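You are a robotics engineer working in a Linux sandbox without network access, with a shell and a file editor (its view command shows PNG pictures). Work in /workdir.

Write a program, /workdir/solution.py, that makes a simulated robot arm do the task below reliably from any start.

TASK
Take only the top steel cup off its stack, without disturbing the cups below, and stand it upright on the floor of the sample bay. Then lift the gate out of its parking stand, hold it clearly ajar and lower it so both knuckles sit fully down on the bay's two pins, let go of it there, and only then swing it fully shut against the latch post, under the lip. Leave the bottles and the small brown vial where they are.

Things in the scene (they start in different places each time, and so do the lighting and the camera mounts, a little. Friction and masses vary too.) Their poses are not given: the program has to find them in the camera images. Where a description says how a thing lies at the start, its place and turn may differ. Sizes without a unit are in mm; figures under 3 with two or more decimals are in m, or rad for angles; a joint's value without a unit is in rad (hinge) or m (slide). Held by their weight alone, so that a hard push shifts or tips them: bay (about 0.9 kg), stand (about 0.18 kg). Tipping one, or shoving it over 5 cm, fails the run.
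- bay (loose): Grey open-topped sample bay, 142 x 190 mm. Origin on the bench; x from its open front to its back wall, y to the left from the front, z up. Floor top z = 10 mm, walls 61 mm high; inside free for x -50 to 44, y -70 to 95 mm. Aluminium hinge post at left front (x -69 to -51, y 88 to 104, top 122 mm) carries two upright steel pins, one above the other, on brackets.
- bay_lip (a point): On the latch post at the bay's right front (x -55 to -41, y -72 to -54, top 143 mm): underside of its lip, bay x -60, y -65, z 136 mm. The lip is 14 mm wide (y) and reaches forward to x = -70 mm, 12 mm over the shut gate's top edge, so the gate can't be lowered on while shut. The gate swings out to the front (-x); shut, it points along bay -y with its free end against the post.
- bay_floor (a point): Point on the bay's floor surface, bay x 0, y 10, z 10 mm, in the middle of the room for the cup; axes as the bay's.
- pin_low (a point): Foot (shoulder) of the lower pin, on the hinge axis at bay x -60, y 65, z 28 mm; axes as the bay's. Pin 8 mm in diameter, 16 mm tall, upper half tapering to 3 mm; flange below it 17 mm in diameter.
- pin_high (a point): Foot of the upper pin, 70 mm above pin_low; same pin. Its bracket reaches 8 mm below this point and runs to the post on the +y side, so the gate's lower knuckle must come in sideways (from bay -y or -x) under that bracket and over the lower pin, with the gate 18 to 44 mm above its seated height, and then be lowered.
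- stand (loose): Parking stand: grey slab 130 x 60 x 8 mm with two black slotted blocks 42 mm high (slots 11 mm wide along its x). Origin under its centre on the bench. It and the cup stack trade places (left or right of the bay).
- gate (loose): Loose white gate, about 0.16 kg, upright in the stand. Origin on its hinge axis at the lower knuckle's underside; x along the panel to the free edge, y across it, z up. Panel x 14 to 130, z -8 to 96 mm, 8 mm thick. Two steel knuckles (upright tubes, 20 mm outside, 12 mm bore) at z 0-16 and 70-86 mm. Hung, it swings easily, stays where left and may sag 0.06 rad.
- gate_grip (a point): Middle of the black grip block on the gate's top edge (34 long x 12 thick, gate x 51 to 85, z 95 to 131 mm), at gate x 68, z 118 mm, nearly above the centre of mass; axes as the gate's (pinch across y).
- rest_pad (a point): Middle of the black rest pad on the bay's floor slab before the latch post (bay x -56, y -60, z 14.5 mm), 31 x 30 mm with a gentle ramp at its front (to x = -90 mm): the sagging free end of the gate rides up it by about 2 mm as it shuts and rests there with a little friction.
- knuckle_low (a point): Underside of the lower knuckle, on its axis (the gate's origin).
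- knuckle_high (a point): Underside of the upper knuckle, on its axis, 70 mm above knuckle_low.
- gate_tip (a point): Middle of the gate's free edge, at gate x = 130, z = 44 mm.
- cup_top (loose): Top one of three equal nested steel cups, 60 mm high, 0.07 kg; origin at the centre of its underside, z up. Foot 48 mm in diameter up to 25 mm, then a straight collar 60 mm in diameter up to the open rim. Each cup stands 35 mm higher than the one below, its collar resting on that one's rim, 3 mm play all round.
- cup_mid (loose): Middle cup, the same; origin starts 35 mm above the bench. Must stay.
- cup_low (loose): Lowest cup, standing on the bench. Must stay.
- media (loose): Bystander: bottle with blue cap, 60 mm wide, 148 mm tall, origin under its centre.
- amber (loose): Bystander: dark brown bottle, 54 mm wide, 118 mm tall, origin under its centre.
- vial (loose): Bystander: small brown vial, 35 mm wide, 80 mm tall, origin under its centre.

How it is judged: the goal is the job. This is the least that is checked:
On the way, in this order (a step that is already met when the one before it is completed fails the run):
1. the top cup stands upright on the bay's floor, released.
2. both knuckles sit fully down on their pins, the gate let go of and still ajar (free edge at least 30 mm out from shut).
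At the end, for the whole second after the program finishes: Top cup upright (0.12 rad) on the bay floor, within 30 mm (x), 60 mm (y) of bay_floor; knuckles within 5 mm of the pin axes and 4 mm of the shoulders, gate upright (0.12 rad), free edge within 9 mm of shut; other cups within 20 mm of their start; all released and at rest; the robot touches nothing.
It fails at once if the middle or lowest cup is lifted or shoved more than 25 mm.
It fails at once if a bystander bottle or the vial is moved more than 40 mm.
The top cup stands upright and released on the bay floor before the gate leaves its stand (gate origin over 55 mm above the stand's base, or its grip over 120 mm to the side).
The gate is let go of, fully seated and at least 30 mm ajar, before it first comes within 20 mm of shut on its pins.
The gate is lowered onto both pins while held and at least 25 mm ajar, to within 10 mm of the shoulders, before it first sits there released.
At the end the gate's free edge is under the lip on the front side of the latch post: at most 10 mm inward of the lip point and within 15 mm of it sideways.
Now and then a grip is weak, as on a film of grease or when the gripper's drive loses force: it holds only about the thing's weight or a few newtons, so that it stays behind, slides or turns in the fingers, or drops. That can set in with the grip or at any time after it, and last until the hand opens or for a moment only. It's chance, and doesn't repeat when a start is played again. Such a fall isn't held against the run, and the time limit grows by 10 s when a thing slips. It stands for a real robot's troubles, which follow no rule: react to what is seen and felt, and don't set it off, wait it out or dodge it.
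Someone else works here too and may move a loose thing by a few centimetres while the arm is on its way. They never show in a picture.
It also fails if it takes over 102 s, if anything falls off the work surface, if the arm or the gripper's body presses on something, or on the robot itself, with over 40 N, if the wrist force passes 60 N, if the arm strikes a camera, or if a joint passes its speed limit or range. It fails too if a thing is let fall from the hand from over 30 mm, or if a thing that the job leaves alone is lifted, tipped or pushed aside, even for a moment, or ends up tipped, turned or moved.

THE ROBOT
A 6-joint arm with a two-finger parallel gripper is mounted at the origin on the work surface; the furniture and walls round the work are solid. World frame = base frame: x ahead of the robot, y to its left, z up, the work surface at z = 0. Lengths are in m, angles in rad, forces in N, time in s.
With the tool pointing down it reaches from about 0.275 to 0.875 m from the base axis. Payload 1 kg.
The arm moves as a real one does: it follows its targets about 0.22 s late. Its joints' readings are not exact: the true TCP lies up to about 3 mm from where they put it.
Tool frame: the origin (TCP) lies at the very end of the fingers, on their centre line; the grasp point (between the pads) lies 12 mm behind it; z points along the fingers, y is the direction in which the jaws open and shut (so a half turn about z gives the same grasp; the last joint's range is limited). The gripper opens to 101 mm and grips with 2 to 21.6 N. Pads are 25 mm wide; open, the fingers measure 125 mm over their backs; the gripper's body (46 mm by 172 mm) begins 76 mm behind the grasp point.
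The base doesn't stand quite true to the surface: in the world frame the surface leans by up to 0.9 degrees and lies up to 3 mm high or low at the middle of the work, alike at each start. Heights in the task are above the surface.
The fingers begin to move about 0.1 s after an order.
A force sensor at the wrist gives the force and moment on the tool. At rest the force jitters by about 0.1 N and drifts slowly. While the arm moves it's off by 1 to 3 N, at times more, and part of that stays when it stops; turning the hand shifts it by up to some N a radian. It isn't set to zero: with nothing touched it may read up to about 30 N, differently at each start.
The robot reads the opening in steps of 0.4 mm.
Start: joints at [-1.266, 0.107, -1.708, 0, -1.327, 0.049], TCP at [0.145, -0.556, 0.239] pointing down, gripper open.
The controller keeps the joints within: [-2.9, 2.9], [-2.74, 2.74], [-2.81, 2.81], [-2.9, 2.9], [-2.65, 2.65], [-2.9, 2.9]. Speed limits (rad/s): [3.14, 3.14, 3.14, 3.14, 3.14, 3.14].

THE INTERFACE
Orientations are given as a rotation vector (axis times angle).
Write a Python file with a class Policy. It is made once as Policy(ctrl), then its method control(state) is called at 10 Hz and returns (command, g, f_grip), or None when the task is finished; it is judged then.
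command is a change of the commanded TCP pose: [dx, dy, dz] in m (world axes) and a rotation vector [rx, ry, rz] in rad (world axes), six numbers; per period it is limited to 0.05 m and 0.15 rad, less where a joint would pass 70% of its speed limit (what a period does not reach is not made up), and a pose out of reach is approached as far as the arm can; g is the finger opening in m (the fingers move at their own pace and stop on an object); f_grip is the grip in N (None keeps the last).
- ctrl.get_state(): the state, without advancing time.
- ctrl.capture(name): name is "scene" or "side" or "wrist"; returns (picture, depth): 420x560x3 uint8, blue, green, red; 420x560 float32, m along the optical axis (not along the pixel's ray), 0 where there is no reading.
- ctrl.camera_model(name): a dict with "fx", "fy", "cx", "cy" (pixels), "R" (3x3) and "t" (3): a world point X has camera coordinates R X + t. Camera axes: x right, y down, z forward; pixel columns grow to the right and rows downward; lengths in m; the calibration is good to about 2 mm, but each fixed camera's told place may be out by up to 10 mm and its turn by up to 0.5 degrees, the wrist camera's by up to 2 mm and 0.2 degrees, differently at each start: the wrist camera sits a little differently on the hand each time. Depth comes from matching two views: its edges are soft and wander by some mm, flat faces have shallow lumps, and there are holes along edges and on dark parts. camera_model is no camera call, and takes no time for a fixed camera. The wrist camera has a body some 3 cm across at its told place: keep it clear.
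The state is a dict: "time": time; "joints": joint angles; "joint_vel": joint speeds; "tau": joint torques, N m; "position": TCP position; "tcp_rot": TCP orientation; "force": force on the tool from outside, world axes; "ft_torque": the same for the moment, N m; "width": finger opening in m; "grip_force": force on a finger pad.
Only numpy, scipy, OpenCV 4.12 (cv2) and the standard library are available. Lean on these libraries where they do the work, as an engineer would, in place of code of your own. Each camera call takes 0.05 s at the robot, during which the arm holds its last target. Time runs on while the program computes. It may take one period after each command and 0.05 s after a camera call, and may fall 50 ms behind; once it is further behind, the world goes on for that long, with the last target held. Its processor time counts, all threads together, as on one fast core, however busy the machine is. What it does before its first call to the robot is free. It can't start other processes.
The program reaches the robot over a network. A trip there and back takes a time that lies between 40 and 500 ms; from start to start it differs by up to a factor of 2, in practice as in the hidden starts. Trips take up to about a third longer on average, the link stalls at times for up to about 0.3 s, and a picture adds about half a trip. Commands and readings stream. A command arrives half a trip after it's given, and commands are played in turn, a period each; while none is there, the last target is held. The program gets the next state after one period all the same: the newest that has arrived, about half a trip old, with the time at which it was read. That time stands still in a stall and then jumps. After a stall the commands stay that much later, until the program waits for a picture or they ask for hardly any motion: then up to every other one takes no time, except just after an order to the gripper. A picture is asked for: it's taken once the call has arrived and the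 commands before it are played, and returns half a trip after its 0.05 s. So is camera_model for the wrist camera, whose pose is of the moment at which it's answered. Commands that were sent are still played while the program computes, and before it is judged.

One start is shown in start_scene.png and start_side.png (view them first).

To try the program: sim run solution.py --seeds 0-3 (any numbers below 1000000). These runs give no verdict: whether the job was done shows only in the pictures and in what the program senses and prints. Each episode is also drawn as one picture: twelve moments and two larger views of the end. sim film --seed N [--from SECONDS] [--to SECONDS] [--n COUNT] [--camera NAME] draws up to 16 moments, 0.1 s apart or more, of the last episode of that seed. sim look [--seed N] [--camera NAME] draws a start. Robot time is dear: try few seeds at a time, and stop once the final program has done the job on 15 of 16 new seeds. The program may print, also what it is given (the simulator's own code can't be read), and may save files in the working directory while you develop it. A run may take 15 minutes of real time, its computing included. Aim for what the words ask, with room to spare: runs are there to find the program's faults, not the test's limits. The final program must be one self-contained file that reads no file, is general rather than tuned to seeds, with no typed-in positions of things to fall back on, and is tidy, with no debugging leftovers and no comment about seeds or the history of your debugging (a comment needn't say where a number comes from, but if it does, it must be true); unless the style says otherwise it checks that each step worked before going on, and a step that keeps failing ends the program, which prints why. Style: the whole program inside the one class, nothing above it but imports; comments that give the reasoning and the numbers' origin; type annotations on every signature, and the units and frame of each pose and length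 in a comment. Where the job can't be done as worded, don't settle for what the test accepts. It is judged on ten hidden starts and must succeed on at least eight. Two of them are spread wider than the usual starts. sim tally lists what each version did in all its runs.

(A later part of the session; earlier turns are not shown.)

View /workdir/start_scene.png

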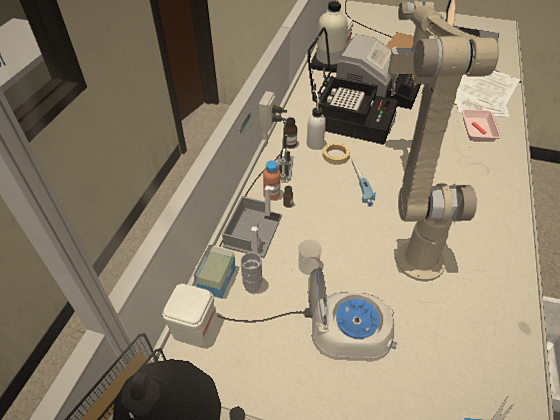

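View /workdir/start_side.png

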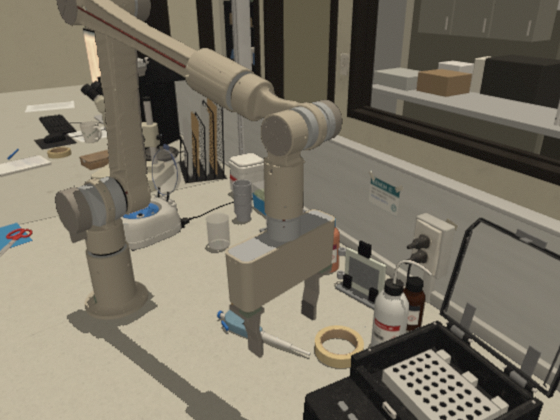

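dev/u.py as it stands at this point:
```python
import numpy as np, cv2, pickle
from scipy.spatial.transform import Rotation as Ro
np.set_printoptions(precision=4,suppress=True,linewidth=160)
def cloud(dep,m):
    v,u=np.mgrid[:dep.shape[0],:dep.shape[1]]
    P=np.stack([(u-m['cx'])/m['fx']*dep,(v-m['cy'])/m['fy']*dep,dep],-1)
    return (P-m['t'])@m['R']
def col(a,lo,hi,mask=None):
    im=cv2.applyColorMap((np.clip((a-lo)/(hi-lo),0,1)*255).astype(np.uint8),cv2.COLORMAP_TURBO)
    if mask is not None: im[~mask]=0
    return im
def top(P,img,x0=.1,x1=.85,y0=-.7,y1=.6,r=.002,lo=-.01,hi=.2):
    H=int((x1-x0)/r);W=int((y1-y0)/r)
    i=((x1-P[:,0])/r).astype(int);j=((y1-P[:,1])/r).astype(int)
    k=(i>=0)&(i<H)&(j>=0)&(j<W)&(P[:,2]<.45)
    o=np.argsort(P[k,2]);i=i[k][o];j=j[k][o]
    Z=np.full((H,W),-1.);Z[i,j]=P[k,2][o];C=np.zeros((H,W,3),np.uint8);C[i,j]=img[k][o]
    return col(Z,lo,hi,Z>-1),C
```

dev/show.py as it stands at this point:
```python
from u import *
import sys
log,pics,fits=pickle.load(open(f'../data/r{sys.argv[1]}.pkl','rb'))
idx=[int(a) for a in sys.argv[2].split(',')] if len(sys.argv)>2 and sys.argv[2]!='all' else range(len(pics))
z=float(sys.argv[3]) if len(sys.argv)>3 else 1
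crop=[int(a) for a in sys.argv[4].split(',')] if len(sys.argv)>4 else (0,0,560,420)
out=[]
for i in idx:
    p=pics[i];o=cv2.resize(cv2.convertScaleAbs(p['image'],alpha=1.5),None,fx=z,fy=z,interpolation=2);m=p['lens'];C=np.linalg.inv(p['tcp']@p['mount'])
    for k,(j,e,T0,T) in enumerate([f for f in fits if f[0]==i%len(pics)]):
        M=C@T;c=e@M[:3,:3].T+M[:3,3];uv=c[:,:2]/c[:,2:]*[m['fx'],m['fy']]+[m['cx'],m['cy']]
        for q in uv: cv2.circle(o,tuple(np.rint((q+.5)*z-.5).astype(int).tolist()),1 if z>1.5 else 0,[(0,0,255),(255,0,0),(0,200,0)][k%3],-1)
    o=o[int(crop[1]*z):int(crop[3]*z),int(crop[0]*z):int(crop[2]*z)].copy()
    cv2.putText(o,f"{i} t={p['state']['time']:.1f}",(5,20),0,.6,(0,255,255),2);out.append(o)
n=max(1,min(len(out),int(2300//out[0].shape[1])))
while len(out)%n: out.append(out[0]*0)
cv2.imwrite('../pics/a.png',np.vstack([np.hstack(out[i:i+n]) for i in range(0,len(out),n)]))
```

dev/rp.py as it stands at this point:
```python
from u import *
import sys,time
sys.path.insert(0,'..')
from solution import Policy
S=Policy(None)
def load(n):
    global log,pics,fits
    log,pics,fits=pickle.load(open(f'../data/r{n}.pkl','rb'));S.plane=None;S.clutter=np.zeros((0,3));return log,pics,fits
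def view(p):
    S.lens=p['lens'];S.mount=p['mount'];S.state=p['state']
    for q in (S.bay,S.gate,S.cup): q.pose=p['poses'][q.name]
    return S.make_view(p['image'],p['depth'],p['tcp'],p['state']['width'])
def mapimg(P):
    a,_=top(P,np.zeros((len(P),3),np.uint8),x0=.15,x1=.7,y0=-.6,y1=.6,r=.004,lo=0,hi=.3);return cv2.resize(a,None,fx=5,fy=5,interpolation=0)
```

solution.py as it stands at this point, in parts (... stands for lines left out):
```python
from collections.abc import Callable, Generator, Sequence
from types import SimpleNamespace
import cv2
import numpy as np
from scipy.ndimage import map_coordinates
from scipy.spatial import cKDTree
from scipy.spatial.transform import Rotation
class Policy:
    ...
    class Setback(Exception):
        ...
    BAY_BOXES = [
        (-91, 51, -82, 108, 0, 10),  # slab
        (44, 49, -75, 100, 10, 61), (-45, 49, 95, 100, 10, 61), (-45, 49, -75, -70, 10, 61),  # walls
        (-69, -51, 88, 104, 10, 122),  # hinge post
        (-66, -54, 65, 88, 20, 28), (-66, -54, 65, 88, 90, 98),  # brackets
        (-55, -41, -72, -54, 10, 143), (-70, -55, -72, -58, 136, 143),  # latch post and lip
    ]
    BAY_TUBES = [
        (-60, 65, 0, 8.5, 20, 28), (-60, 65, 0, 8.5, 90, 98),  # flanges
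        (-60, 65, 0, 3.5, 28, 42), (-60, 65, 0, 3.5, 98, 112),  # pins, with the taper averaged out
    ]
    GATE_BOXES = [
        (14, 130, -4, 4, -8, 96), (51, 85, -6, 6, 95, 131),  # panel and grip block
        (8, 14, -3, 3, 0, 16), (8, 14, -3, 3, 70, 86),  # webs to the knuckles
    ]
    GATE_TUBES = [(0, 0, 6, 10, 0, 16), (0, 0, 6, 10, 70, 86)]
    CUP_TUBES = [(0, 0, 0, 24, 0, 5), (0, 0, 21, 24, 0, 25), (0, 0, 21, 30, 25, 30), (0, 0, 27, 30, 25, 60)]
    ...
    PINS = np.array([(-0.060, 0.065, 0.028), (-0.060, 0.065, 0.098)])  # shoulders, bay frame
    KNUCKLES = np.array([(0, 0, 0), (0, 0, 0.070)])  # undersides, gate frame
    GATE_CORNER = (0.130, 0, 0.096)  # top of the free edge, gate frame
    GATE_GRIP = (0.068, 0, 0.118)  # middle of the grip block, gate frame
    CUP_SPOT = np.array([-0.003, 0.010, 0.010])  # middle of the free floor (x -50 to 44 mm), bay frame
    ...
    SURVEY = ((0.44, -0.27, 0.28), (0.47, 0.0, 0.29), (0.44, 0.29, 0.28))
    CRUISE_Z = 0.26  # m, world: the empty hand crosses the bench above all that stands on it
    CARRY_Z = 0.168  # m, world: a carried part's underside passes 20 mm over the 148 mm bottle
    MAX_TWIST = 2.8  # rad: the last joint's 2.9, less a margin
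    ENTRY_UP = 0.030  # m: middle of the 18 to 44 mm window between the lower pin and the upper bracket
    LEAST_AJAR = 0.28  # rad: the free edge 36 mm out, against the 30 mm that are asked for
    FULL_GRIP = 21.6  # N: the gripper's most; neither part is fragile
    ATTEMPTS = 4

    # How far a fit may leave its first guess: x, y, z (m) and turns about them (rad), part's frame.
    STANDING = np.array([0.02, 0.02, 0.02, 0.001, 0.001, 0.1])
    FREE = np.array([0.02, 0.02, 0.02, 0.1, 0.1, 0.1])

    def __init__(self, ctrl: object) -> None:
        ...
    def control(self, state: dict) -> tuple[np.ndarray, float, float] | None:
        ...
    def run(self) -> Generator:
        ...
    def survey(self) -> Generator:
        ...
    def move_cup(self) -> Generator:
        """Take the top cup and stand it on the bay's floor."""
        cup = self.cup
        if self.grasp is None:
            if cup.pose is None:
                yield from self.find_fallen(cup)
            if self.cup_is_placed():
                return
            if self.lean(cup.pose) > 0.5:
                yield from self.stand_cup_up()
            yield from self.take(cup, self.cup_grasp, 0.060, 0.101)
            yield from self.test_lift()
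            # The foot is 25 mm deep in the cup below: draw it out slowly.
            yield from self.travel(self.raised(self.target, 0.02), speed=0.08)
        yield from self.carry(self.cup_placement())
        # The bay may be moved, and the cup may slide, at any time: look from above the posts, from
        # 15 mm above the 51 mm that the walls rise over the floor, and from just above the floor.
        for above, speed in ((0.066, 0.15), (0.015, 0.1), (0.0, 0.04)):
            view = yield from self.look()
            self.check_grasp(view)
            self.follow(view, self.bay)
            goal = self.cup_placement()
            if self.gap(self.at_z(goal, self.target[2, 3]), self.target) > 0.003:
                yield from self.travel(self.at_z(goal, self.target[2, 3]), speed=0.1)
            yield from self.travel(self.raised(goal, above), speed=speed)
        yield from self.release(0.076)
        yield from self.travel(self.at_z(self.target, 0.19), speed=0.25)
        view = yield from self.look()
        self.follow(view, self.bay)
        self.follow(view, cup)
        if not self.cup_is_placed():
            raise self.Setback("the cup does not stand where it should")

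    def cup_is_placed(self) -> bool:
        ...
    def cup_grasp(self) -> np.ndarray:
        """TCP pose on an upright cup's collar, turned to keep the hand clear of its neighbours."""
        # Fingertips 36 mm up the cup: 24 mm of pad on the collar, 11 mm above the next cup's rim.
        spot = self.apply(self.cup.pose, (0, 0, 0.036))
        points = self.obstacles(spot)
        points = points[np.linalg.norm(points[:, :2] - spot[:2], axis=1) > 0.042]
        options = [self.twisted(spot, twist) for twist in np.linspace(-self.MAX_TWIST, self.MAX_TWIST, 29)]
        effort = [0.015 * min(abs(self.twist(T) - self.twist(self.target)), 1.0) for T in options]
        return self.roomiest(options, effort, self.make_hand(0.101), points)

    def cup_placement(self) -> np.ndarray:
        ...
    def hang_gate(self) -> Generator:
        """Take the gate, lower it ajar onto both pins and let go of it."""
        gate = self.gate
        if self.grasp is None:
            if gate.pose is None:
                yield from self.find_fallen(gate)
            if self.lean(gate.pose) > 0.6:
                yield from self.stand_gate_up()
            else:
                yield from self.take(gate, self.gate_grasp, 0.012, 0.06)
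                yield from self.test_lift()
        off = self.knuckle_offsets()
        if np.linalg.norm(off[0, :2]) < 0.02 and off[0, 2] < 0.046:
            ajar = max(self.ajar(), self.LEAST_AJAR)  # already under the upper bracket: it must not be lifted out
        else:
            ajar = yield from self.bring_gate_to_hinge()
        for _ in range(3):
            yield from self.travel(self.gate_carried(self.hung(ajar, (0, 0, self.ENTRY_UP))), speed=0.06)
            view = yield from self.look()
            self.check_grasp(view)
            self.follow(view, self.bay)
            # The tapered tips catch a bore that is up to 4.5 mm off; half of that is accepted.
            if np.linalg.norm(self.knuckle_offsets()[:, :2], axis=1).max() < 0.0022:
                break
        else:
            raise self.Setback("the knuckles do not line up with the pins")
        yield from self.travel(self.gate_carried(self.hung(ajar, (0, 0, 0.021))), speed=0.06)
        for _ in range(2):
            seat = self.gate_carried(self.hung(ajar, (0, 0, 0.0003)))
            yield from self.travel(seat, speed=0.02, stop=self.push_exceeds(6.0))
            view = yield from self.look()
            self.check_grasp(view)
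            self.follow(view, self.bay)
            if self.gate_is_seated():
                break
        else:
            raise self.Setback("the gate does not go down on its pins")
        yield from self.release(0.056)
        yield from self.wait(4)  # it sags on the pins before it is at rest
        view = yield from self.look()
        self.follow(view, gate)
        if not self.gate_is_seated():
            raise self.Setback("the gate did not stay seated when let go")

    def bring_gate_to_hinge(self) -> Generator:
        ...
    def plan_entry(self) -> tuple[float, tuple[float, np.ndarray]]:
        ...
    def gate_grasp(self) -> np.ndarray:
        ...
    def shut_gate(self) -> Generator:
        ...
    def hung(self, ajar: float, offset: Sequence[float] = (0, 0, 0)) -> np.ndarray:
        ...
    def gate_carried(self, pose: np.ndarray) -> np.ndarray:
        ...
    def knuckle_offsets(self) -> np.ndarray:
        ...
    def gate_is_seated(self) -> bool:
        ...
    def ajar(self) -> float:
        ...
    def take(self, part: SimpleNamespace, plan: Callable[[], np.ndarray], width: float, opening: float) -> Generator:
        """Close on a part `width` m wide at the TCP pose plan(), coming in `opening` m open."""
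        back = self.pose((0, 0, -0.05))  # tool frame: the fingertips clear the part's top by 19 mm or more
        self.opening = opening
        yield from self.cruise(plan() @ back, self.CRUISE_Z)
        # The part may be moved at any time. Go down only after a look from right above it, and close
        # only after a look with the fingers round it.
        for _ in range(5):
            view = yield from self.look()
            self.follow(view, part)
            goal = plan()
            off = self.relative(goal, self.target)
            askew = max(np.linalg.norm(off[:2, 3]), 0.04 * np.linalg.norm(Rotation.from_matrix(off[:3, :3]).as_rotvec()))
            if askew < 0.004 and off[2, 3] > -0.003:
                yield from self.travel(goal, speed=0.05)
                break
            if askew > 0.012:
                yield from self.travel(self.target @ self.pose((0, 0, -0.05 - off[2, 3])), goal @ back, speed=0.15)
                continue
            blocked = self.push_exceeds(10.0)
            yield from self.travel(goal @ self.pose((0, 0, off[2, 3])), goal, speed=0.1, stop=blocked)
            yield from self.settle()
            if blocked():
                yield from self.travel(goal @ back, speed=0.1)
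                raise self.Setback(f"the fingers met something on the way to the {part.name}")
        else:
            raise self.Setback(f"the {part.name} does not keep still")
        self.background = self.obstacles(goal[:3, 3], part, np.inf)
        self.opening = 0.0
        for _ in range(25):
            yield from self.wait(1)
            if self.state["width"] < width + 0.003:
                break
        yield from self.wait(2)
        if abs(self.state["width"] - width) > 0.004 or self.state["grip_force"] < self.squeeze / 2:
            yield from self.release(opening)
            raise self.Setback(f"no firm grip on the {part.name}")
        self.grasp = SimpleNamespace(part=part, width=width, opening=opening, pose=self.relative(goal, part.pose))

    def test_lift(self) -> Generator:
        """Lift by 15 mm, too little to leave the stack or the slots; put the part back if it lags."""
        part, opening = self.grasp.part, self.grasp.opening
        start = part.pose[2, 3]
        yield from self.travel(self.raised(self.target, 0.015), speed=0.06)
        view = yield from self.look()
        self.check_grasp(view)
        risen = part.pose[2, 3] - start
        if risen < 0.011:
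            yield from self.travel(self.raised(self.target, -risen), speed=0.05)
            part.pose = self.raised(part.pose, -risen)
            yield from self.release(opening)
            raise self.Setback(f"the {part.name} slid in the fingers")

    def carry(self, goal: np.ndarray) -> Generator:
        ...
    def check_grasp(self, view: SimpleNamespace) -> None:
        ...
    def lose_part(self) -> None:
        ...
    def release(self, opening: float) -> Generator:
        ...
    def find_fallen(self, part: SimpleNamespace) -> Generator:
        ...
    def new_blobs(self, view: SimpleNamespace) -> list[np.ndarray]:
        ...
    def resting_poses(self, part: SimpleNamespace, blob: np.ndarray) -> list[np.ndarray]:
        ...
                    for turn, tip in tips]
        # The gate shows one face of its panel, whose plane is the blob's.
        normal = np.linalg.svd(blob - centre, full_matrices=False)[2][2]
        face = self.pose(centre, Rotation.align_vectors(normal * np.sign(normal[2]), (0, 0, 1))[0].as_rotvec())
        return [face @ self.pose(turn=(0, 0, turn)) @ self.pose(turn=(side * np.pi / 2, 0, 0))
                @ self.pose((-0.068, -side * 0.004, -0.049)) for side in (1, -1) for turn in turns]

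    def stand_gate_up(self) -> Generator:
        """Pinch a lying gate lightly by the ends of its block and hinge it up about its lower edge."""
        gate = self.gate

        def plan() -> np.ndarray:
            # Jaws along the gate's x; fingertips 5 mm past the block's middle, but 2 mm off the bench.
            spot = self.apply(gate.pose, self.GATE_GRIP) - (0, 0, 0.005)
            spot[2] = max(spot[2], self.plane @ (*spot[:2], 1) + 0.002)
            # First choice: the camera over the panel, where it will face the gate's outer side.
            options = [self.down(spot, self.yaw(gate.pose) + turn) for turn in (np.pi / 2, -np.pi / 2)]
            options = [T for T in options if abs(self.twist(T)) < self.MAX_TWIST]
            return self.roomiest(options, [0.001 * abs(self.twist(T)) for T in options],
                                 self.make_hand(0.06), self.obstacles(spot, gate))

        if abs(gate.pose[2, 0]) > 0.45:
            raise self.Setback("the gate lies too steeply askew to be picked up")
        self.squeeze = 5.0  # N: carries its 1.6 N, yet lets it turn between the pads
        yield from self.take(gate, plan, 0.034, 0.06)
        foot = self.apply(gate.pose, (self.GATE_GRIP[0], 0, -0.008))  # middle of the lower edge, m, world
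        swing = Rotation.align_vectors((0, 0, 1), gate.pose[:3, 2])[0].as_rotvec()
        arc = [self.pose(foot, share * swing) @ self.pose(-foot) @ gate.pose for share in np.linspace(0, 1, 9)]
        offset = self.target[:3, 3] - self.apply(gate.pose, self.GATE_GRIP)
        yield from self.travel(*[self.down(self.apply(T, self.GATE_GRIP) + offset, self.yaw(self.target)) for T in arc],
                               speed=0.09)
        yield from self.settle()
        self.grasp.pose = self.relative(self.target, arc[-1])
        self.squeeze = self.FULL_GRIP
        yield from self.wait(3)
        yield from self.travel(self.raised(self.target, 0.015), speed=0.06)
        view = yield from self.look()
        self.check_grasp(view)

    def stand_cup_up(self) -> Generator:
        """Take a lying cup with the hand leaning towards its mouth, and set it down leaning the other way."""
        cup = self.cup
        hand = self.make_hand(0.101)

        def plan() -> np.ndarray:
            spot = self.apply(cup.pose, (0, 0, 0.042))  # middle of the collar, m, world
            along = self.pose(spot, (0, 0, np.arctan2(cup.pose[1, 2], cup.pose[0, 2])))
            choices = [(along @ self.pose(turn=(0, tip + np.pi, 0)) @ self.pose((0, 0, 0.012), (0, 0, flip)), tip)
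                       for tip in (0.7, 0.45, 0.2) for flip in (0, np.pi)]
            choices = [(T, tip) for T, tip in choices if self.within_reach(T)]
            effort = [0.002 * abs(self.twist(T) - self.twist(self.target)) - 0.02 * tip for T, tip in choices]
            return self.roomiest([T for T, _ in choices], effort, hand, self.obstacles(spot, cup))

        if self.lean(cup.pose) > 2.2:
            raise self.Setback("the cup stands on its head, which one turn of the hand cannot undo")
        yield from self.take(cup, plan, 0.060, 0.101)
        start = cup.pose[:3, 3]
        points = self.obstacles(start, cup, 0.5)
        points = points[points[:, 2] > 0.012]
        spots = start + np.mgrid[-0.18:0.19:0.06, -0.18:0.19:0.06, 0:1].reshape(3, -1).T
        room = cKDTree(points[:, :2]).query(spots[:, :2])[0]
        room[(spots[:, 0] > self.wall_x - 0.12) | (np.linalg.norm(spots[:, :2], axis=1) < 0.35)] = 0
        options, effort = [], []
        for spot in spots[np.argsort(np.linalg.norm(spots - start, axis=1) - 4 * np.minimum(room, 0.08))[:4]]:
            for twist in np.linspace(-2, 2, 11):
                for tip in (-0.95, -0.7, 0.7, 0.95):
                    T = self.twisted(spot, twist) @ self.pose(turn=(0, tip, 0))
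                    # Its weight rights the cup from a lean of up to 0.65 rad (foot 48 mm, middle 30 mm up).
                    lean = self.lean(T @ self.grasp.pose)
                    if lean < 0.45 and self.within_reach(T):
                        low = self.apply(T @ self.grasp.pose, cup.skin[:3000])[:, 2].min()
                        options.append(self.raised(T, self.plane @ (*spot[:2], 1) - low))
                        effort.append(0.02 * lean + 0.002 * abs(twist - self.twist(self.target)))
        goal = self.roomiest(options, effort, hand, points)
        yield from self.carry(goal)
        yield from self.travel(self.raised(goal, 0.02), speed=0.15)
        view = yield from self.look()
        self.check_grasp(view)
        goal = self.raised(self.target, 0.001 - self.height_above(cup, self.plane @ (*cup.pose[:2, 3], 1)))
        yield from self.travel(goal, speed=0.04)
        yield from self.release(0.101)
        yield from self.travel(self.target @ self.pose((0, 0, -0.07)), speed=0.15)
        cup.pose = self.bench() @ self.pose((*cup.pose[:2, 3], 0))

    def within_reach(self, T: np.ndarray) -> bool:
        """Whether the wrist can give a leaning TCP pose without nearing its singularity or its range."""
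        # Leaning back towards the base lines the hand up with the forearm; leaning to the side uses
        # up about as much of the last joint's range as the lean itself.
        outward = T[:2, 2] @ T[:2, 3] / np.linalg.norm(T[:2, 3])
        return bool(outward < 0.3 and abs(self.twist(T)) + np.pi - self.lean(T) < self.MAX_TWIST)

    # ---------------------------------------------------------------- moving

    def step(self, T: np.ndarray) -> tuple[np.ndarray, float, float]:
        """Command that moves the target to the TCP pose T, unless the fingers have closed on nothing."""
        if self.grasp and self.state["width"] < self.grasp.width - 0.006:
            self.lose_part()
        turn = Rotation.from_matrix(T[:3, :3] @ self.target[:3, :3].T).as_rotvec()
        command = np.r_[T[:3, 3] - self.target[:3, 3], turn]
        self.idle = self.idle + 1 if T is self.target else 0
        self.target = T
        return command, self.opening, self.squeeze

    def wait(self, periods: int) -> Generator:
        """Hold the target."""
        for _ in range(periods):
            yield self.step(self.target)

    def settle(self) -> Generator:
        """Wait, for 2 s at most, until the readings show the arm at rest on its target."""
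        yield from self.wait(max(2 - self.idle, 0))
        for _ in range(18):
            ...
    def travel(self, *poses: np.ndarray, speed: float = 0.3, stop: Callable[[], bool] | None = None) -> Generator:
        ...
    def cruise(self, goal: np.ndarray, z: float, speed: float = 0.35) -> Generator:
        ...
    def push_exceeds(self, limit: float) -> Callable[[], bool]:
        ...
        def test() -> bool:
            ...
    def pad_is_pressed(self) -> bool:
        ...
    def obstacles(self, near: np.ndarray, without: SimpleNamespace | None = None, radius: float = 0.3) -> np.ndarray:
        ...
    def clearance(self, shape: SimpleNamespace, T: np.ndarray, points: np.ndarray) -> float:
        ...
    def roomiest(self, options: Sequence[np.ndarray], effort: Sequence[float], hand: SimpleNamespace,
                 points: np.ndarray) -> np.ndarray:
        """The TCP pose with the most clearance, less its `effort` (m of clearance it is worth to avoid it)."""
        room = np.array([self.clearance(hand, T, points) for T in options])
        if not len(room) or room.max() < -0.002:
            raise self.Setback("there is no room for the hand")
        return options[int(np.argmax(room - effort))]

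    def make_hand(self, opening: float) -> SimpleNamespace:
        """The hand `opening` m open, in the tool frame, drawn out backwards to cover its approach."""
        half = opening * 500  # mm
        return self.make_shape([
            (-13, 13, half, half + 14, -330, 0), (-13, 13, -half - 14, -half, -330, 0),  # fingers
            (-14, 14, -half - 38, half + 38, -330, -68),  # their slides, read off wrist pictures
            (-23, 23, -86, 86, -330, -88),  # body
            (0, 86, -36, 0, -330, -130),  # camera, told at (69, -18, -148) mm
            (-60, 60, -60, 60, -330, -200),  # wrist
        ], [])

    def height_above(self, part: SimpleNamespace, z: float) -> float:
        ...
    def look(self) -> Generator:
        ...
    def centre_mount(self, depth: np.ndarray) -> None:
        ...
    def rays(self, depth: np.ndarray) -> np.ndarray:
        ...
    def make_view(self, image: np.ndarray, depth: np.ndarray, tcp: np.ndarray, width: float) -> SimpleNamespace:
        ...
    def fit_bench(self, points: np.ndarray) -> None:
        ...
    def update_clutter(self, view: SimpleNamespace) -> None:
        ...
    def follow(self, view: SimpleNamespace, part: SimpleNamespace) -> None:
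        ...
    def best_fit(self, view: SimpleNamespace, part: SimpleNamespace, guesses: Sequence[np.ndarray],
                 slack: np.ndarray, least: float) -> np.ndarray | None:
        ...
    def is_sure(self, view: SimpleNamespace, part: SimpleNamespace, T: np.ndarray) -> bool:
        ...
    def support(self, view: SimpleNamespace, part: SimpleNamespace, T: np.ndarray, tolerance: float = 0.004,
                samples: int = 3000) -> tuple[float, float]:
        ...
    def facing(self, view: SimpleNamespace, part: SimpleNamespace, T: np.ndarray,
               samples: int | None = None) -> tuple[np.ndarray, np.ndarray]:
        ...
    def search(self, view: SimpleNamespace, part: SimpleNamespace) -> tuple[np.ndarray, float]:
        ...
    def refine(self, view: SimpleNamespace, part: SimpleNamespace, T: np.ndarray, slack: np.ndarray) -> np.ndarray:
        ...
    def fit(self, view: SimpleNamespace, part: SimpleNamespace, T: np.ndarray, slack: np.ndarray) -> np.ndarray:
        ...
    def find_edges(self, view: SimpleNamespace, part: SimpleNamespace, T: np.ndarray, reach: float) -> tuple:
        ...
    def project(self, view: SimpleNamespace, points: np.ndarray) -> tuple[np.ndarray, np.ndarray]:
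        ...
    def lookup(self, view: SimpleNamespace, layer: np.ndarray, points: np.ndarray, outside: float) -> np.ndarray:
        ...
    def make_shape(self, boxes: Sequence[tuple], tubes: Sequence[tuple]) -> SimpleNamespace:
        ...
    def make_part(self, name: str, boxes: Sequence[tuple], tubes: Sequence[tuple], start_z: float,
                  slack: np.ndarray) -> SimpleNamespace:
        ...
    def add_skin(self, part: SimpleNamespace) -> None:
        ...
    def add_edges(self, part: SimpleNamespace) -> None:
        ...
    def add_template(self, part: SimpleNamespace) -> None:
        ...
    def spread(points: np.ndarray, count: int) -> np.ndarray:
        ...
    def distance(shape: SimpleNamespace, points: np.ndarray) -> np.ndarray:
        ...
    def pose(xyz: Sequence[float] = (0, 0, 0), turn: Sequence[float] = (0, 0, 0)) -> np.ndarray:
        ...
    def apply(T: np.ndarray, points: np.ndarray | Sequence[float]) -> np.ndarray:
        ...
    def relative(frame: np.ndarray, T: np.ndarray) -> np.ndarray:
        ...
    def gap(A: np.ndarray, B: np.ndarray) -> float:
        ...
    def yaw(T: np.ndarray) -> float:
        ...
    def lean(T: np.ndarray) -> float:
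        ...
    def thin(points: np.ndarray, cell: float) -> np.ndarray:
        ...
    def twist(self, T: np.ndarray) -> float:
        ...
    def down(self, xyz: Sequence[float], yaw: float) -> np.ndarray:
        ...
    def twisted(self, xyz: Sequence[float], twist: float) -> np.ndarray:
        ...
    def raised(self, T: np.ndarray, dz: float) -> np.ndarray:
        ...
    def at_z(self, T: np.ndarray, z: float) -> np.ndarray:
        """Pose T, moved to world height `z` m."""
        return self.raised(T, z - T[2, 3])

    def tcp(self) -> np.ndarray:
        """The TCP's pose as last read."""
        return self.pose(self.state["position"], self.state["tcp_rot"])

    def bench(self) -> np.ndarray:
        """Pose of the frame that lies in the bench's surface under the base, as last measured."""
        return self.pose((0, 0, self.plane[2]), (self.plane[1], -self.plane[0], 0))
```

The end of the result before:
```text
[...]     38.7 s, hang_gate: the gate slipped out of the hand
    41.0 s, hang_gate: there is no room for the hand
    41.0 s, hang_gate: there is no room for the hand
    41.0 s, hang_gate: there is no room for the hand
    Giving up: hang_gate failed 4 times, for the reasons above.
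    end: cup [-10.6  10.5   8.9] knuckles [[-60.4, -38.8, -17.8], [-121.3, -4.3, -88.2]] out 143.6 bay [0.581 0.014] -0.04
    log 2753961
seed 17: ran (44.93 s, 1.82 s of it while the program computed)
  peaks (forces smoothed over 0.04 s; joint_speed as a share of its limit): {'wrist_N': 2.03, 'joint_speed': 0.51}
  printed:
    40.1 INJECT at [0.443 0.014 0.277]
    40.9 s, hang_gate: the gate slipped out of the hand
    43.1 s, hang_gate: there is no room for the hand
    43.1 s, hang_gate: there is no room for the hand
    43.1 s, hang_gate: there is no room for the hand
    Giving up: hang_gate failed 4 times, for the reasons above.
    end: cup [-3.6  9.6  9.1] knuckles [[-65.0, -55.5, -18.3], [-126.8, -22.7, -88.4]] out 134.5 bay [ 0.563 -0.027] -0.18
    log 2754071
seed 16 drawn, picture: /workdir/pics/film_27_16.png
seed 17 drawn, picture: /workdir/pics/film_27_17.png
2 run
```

```bash
cd /workdir/dev; for n in 2747148 2749099; do tail -n +10 ../data/r$n.txt; echo; done; tail -n 3 ../data/r2753961.txt ../data/r2754071.txt
python3 - <<'E'
from u import *
log,pics,fits=pickle.load(open(f'../data/r2749099.pkl','rb'))
for st,T,o in log:
    if 13<st['time']<14.6 or 17.5<st['time']<19: print(f"{st['time']:.2f}",o,round(st['width']*1e3,1),round(st['grip_force'],1),st['force'].round(1))
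E
for a in "2747148 -1" "2749099 -4,-3,-2,-1" "2753961 -1" "2754071 -1"; do python3 show.py $a 1; cp ../pics/a.png "../pics/t_${a%% *}.png"; done; python3 -c "
import cv2,numpy as np
f=lambda n:cv2.imread(f'../pics/t_{n}.png')
a=np.hstack([f(2747148),f(2753961),f(2754071),f(2754071)*0]);cv2.imwrite('../pics/a.png',np.vstack([a,f(2749099)]))"
```

View /workdir/pics/a.png

```text
8.8 [2] room 30.0 twist -0.6 wall 0.6524
10.7 [3] follow cup sup [0.79 0.97] shift [0.4 0.3 0. ] lean 0.013  w 100.6 pad 0.0
10.7 [3] room 30.0 twist -0.6 wall 0.6524
12.3 [4] follow cup sup [0.77 0.97] shift [-0.2  0.5  0.2] lean 0.012  w 100.6 pad 0.0
12.3 [4] room 30.0 twist -0.6 wall 0.6524
14.4 [5] held cup sup [0.78 0.98] shift [ 1.  -0.2  0.5] lean 0.009  w 58.4 pad 21.6
14.9 [5] room 12.8 twist -2.8 wall 0.6524
21.1 [6] search cup 0.1 [0.223 0.268 0.072] 0.26
21.1 [6] best_fit cup 79 (array([0.482, 0.199, 0.024]), array([0.49, 0.85, 0.2 ]), array([0.42, 0.97]))

8.7 [2] room 30.0 twist -0.6 wall 0.6533
10.9 [3] follow cup sup [0.84 0.98] shift [2.3 0.3 0.2] lean 0.012  w 100.6 pad 0.0
10.9 [3] room 30.0 twist -0.6 wall 0.6533
12.4 [4] follow cup sup [0.82 0.99] shift [-0.2 -0.1  0.3] lean 0.003  w 100.6 pad 0.0
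12.4 [4] room 30.0 twist -0.6 wall 0.6533
14.1 [4] room 30.0 twist -0.6 wall 0.6533
15.5 [5] follow cup sup [0.84 0.98] shift [ 0.5 -0.1  0.3] lean 0.011  w 100.6 pad 0.0
15.5 [5] room 30.0 twist -0.6 wall 0.6533
16.9 [6] follow cup sup [0.81 0.98] shift [-0.4 -0.2 -0.4] lean 0.004  w 100.6 pad 0.0
16.9 [6] room 30.0 twist -0.6 wall 0.6533
18.6 [6] room 30.0 twist -0.6 wall 0.6533
19.9 [7] follow cup sup [0.83 0.97] shift [ 0.2 -0.   0.3] lean 0.007  w 100.6 pad 0.0
19.9 [7] room 30.0 twist -0.6 wall 0.6533
21.3 [8] follow cup sup [0.82 0.99] shift [-0.1 -0.1 -0.4] lean 0.006  w 100.6 pad 0.0
21.3 [8] room 30.0 twist -0.6 wall 0.6533
23.4 [9] held cup sup [0.82 0.98] shift [-0.1  0.1  0.4] lean 0.005  w 60.4 pad 21.6
23.8 [9] room 8.6 twist -2.8 wall 0.6533
30.2 [10] search cup 0.12 [0.232 0.243 0.073] 0.1
30.2 [10] best_fit cup 79 (array([0.44 , 0.22 , 0.024]), array([0.22, 0.96, 0.19]), array([0.42, 0.97]))
30.2 [10] room -1.3 twist 0.82 wall 0.6533
33.6 [11] best_fit cup 846 (array([0.444, 0.217, 0.024]), array([0.22, 0.95, 0.2 ]), array([0.16, 0.82]))
33.6 [11] follow cup sup [0.16 0.82] shift [ 3.4 -3.  -0.8] lean 1.366  w 100.6 pad 0.0
33.6 [11] room 2.4 twist 0.83 wall 0.6533
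35.6 [12] best_fit cup 846 None

==> ../data/r2753961.txt <==
38.7 [13] best_fit gate 45 None
41.0 [14] search gate 0.32 [ 0.597 -0.253  0.018] 1.99
41.0 [14] best_fit gate 175 (array([0.462, 0.045, 0.012]), array([-0.85,  0.53, -0.  ]), array([0.91, 0.99]))

==> ../data/r2754071.txt <==
40.9 [13] best_fit gate 45 None
43.1 [14] search gate 0.31 [ 0.623 -0.27   0.016] 2.15
43.1 [14] best_fit gate 175 (array([0.442, 0.005, 0.011]), array([-0.78,  0.62,  0.  ]), array([0.92, 0.99]))
13.02 0.0 91.7 0.0 [-5.  -2.7  4. ]
13.09 0.0 81.7 0.0 [-5.2 -2.6  4.2]
13.21 0.0 65.4 0.0 [-5.  -2.7  4.3]
13.31 0.0 60.4 21.6 [-4.9 -2.9  4.2]
13.41 0.0 60.4 21.6 [-5.  -2.5  4. ]
13.47 0.101 60.8 5.1 [-5.  -2.4  4. ]
13.62 0.101 61.1 2.7 [-4.9 -2.5  3.9]
13.71 0.101 61.1 2.7 [-5.  -2.5  3.5]
13.81 0.101 67.0 0.0 [-5.  -2.9  3.9]
13.91 0.101 80.1 0.0 [-5.3 -2.4  3.8]
13.99 0.101 91.7 0.0 [-5.  -2.5  3.5]
14.11 0.101 99.8 0.0 [-5.1 -2.5  3.8]
14.20 0.101 100.6 0.0 [-5.  -2.3  3.6]
14.32 0.101 100.6 0.0 [-4.8 -2.7  3.5]
14.41 0.101 100.6 0.0 [-4.6 -2.5  3.2]
14.50 0.101 100.6 0.0 [-5.3 -2.5  3.2]
17.60 0.0 82.8 0.0 [-5.1 -2.9  4.1]
17.68 0.0 72.4 0.0 [-5.1 -2.4  3.7]
17.81 0.0 60.4 21.6 [-4.9 -2.4  3.6]
17.90 0.0 60.4 21.6 [-5.  -2.2  3.6]
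18.00 0.101 60.8 5.3 [-5.2 -2.4  3.9]
18.10 0.101 61.1 3.1 [-5.1 -2.3  3.9]
18.21 0.101 61.1 3.1 [-5.  -2.5  3.9]
18.30 0.101 65.8 0.0 [-5.  -2.7  3.9]
18.40 0.101 78.9 0.0 [-5.2 -2.6  3.7]
18.50 0.101 92.9 0.0 [-4.9 -2.2  3.8]
18.59 0.101 99.5 0.0 [-5.2 -2.4  3.9]
18.70 0.101 100.6 0.0 [-5.  -2.2  3.9]
18.79 0.101 100.6 0.0 [-5.1 -2.4  3.6]
18.89 0.101 100.6 0.0 [-5.7 -1.2  3.8]
18.99 0.101 100.6 0.0 [-6.3 -3.6  2.9]
```

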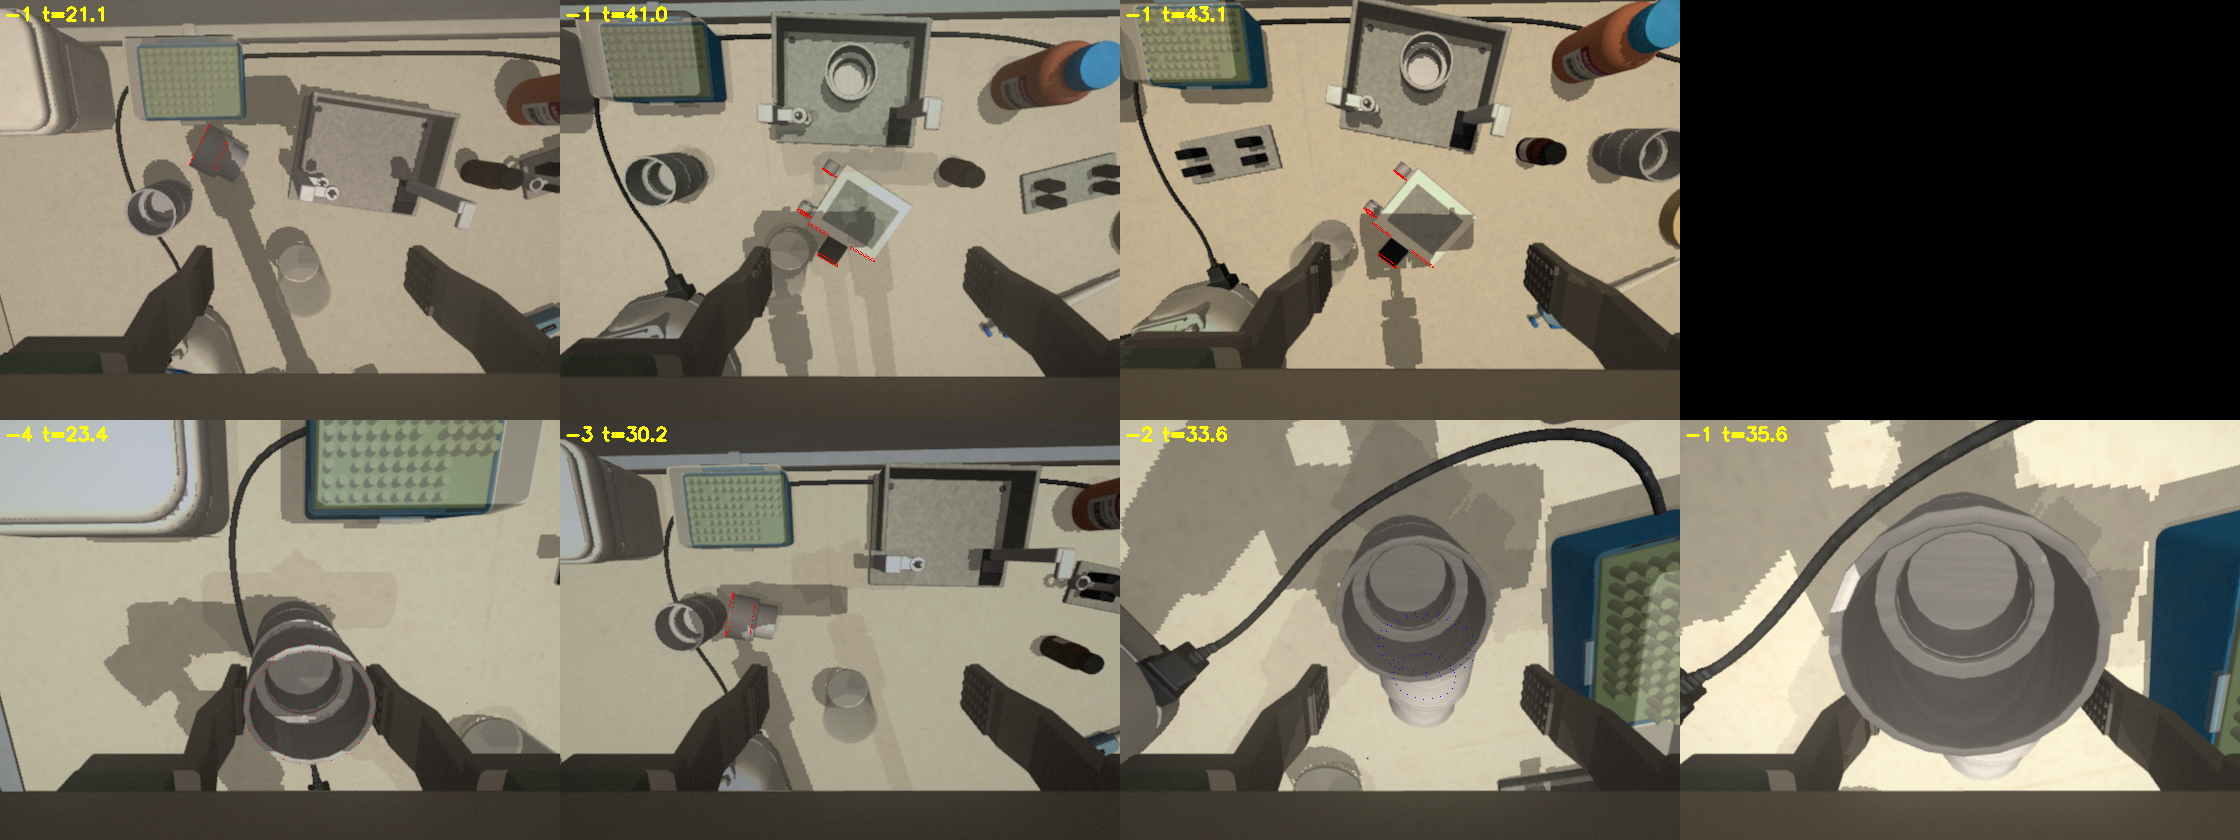

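```bash
cd /workdir; python3 - <<'E'
s=open('solution.py').read()
def rep(a,b,n=1):
    global s
    assert s.count(a)==n,(a,s.count(a)); s=s.replace(a,b)
def between(a,b,new):
    global s
    i=s.index(a);j=s.index(b,i);s=s[:i]+new+s[j:]
rep("ATTEMPTS = 4","ATTEMPTS = 6")
rep('''        yield from self.cruise(plan() @ back, self.CRUISE_Z)
''','''        if self.gap(plan(), self.target) > 0.02:  # after a poor grip the fingers are still round the part
            yield from self.cruise(plan() @ back, self.CRUISE_Z)
''')
rep('''        """Lift by 15 mm, too little to leave the stack or the slots; put the part back if it lags."""''','''        """Lift by 15 mm, too little to leave the stack or the slots; put the part back if the grip fails."""''')
rep('''        if risen < 0.011:
''','''        if risen < 0.011 or not self.grip_is_firm():
''')
rep('''raise self.Setback(f"the {part.name} slid in the fingers")

''','''raise self.Setback(f"the grip on the {part.name} gave way")

    def grip_is_firm(self) -> bool:
        """Whether the pads press with at least half of the force that was ordered."""
        return self.state["grip_force"] > self.squeeze / 2

''')
rep('''> 0.004 or self.state["grip_force"] < self.squeeze / 2:''','''> 0.004 or not self.grip_is_firm():''')
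rep('''            (-60, 60, -60, 60, -330, -200),  # wrist
''','''            (0, 45, -25, 5, -330, -60),  # the camera's line of sight to the fingertips
            (-60, 60, -60, 60, -330, -200),  # wrist
''')
between('    def stand_gate_up','    def within_reach','''    def stand_gate_up(self) -> Generator:
        """Pinch a lying gate lightly by the ends of its block and hinge it up about its lower edge."""
        gate = self.gate
        opening = 0.05

        def plan() -> np.ndarray:
            # Jaws along the gate's x, the hand tipped about them if clutter is near. The fingertips
            # go 5 mm past the block's middle, but their corners stay 2 mm off the bench.
            block = self.apply(gate.pose, self.GATE_GRIP)
            options, effort = [], []
            for turn in (np.pi / 2, -np.pi / 2):
                for tip in (0.0, -0.25, 0.25, -0.45, 0.45):
                    T = self.down(block, self.yaw(gate.pose) + turn) @ self.pose(turn=(0, tip, 0)) @ self.pose((0, 0, 0.005))
                    T = self.at_z(T, max(T[2, 3], self.bench_z(block) + 0.002 + 0.0125 * abs(np.sin(tip))))
                    if self.within_reach(T):
                        options.append(T)
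                        # The camera sees more of the gate from over its panel.
                        effort.append(0.03 * abs(tip) + 0.005 * (T[:3, 0] @ gate.pose[:3, 2] > 0) + self.detour(T))
            return self.roomiest(options, effort, self.make_hand(opening), self.obstacles(block, gate))

        if abs(gate.pose[2, 0]) > 0.45:
            raise self.Setback("the gate lies too steeply askew to be picked up")
        self.squeeze = 5.0  # N: carries its 1.6 N, yet lets it turn between the pads
        yield from self.take(gate, plan, 0.034, opening)
        # The hand follows the block's arc, coming upright on the way while the gate turns in it.
        foot = self.apply(gate.pose, (self.GATE_GRIP[0], 0, -0.008))  # middle of the lower edge, m, world
        pinch = self.apply(self.target, (0, 0, -0.005))  # m, world
        swing = Rotation.align_vectors((0, 0, 1), gate.pose[:3, 2])[0].as_rotvec()
        untip = Rotation.align_vectors((0, 0, -1), self.target[:3, 2])[0].as_rotvec()
        path = []
        for share in np.linspace(0, 1, 9):
            hinged = self.pose(foot, share * swing) @ self.pose(-foot)
            path.append(self.pose(self.apply(hinged, pinch), share * untip) @ self.pose(-pinch) @ self.target)
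        yield from self.travel(*path, speed=0.09)
        yield from self.settle()
        self.grasp.pose = self.relative(self.target, hinged @ gate.pose)
        self.squeeze = self.FULL_GRIP
        yield from self.wait(3)
        yield from self.travel(self.raised(self.target, 0.015), speed=0.06)
        view = yield from self.look()
        self.check_grasp(view)

    def take_lying_cup(self) -> Generator:
        """Grip a lying cup across its collar, with the hand tipped towards its mouth if there is room."""
        cup = self.cup
        opening = 0.076

        def plan() -> np.ndarray:
            options, effort = [], []
            for along in (0.042, 0.033):  # m up the cup: the collar's middle, or its lower end
                spot = self.apply(cup.pose, (0, 0, along))
                axis = self.pose(spot, (0, 0, np.arctan2(cup.pose[1, 2], cup.pose[0, 2])))
                for tip in (0.45, 0.2, 0.0):
                    for flip in (0, np.pi):
                        T = axis @ self.pose(turn=(0, tip + np.pi, 0)) @ self.pose((0, 0, 0.012), (0, 0, flip))
                        if self.within_reach(T):
                            options.append(T)
                            effort.append(self.detour(T) - 0.02 * tip - 0.3 * along)
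            return self.roomiest(options, effort, self.make_hand(opening), self.obstacles(spot, cup))

        if self.lean(cup.pose) > 2.2:
            raise self.Setback("the cup stands on its head, which one turn of the hand cannot undo")
        yield from self.take(cup, plan, 0.060, opening)

    def stand_cup_up(self) -> Generator:
        """Set a cup that lies in the fingers down upright on a free patch of bench, by leaning the hand."""
        cup = self.cup
        start = self.target[:3, 3]
        points = self.obstacles(start, cup, 0.5)
        points = points[points[:, 2] > 0.012]
        spots = start + np.mgrid[-0.2:0.21:0.04, -0.2:0.21:0.04, 0:1].reshape(3, -1).T
        spots = spots[(spots[:, 0] < self.wall_x - 0.12) & (np.linalg.norm(spots[:, :2], axis=1) > 0.35)]
        room = np.minimum(cKDTree(points[:, :2]).query(spots[:, :2])[0], 0.08)  # the open hand takes 65 mm
        options, effort = [], []
        for spot in spots[np.argsort(np.linalg.norm(spots - start, axis=1) - 10 * room)[:6]]:
            for twist in np.linspace(-1.6, 1.6, 9):
                for tip in (-1.1, -0.85, 0.85, 1.1):
                    T = self.twisted(spot, twist) @ self.pose(turn=(0, tip, 0))
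                    # Its weight rights the cup from a lean of up to 0.65 rad (foot 48 mm, middle 30 mm up).
                    lean = self.lean(T @ self.grasp.pose)
                    if lean < 0.5 and self.within_reach(T):
                        lowest = self.apply(T @ self.grasp.pose, cup.skin[:3000])[:, 2].min()
                        options.append(self.raised(T, self.bench_z(spot) - lowest))
                        effort.append(0.03 * lean + 0.002 * abs(twist - self.twist(self.target)))
        goal = self.roomiest(options, effort, self.make_hand(0.101), points)
        yield from self.carry(goal)
        yield from self.travel(self.raised(goal, 0.02), speed=0.15)
        view = yield from self.look()
        self.check_grasp(view)
        goal = self.raised(self.target, 0.001 - self.height_above(cup, self.bench_z(cup.pose[:3, 3])))
        yield from self.travel(goal, speed=0.04)
        yield from self.release(0.101)
        yield from self.travel(self.target @ self.pose((0, 0, -0.07)), speed=0.15)
        cup.pose = self.bench() @ self.pose((*cup.pose[:2, 3], 0))

    def detour(self, T: np.ndarray) -> float:
        """Effort (m of clearance) of turning the hand to TCP pose T; it keeps a choice from flipping."""
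        return 0.015 * min(abs(self.twist(T) - self.twist(self.target)), 1.0)

''')
rep('''        effort = [0.015 * min(abs(self.twist(T) - self.twist(self.target)), 1.0) for T in options]
        return self.roomiest(options, effort, self.make_hand(0.101), points)''','''        return self.roomiest(options, [self.detour(T) for T in options], self.make_hand(0.101), points)''')
rep('''        if self.grasp is None:
            if cup.pose is None:
                yield from self.find_fallen(cup)
            if self.cup_is_placed():
                return
            if self.lean(cup.pose) > 0.5:
                yield from self.stand_cup_up()
''','''        if cup.pose is None:
            yield from self.find_fallen(cup)
        if self.lean(cup.pose) > 0.5:
            if self.grasp is None:
                yield from self.take_lying_cup()
            yield from self.stand_cup_up()
        if self.grasp is None:
            if self.cup_is_placed():
                return
''')
rep('''    def bench(self)''','''    def bench_z(self, point: np.ndarray) -> float:
        """World height (m) of the bench under a world point."""
        return float(self.plane @ (point[0], point[1], 1))

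    def bench(self)''')
rep('''        room = np.array([self.clearance(hand, T, points) for T in options])
        if not len(room) or room.max() < -0.002:
            raise self.Setback("there is no room for the hand")
        return options[int(np.argmax(room - effort))]''','''        room = np.array([self.clearance(hand, T, points) for T in options])
        if not (room > 0).any():
            raise self.Setback("there is no room for the hand")
        return options[int(np.argmax(np.where(room > 0, room - effort, -np.inf)))]''')
open('solution.py','w').write(s)
E
cat > dev/a14.py <<'E'
from rp import *
for n,last in ((2747148,6),(2749099,10),(2753961,14),(2754071,14)):
    log,pics,fits=load(n);S.wall_x=.653;S.grasp=None
    for i,p in enumerate(pics[:last+1]):
        v=view(p)
        if p['state']['grip_force']<1 : S.update_clutter(v)
    S.target=v.tcp;T=[f for f in fits if f[0]==last][-1];part=S.cup if len(T[1])==len(S.cup.edge) else S.gate;part.pose=T[3]
    def ro(options,effort,hand,points):
        print(n,[(round(S.clearance(hand,T,points)*1e3),round(S.twist(T),1),round(np.pi-S.lean(T),2)) for T in options]);raise S.Setback()
    S.roomiest=ro
    try: next(S.take_lying_cup() if part is S.cup else S.stand_gate_up())
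    except S.Setback: pass
E
cd dev; python3 a14.py
```

```text
2747148 [(-10, np.float64(0.6), 0.45), (-7, np.float64(-2.5), 0.2), (-7, np.float64(0.6), 0.2), (-5, np.float64(-2.5), 0.0), (-5, np.float64(0.6), 0.0), (-11, np.float64(0.6), 0.45), (-8, np.float64(-2.5), 0.2), (-8, np.float64(0.6), 0.2), (-5, np.float64(-2.5), 0.0), (-5, np.float64(0.6), 0.0)]
2749099 [(-11, np.float64(-2.3), 0.45), (-11, np.float64(0.8), 0.45), (-1, np.float64(-2.3), 0.2), (-13, np.float64(0.8), 0.2), (10, np.float64(-2.3), 0.0), (-13, np.float64(0.8), 0.0), (-12, np.float64(-2.3), 0.45), (-12, np.float64(0.8), 0.45), (2, np.float64(-2.3), 0.2), (-14, np.float64(0.8), 0.2), (13, np.float64(-2.3), 0.0), (-10, np.float64(0.8), 0.0)]
2753961 [(-12, np.float64(-0.7), 0.0), (-5, np.float64(-0.7), 0.25), (-11, np.float64(-0.7), 0.25), (-4, np.float64(-0.7), 0.45), (-12, np.float64(2.4), 0.0), (-11, np.float64(2.4), 0.25), (-5, np.float64(2.4), 0.25)]
2754071 [(0, np.float64(-0.8), 0.0), (6, np.float64(-0.8), 0.25), (-7, np.float64(-0.7), 0.25), (18, np.float64(-0.8), 0.45), (0, np.float64(2.4), 0.0), (-7, np.float64(2.4), 0.25), (6, np.float64(2.4), 0.25)]
```

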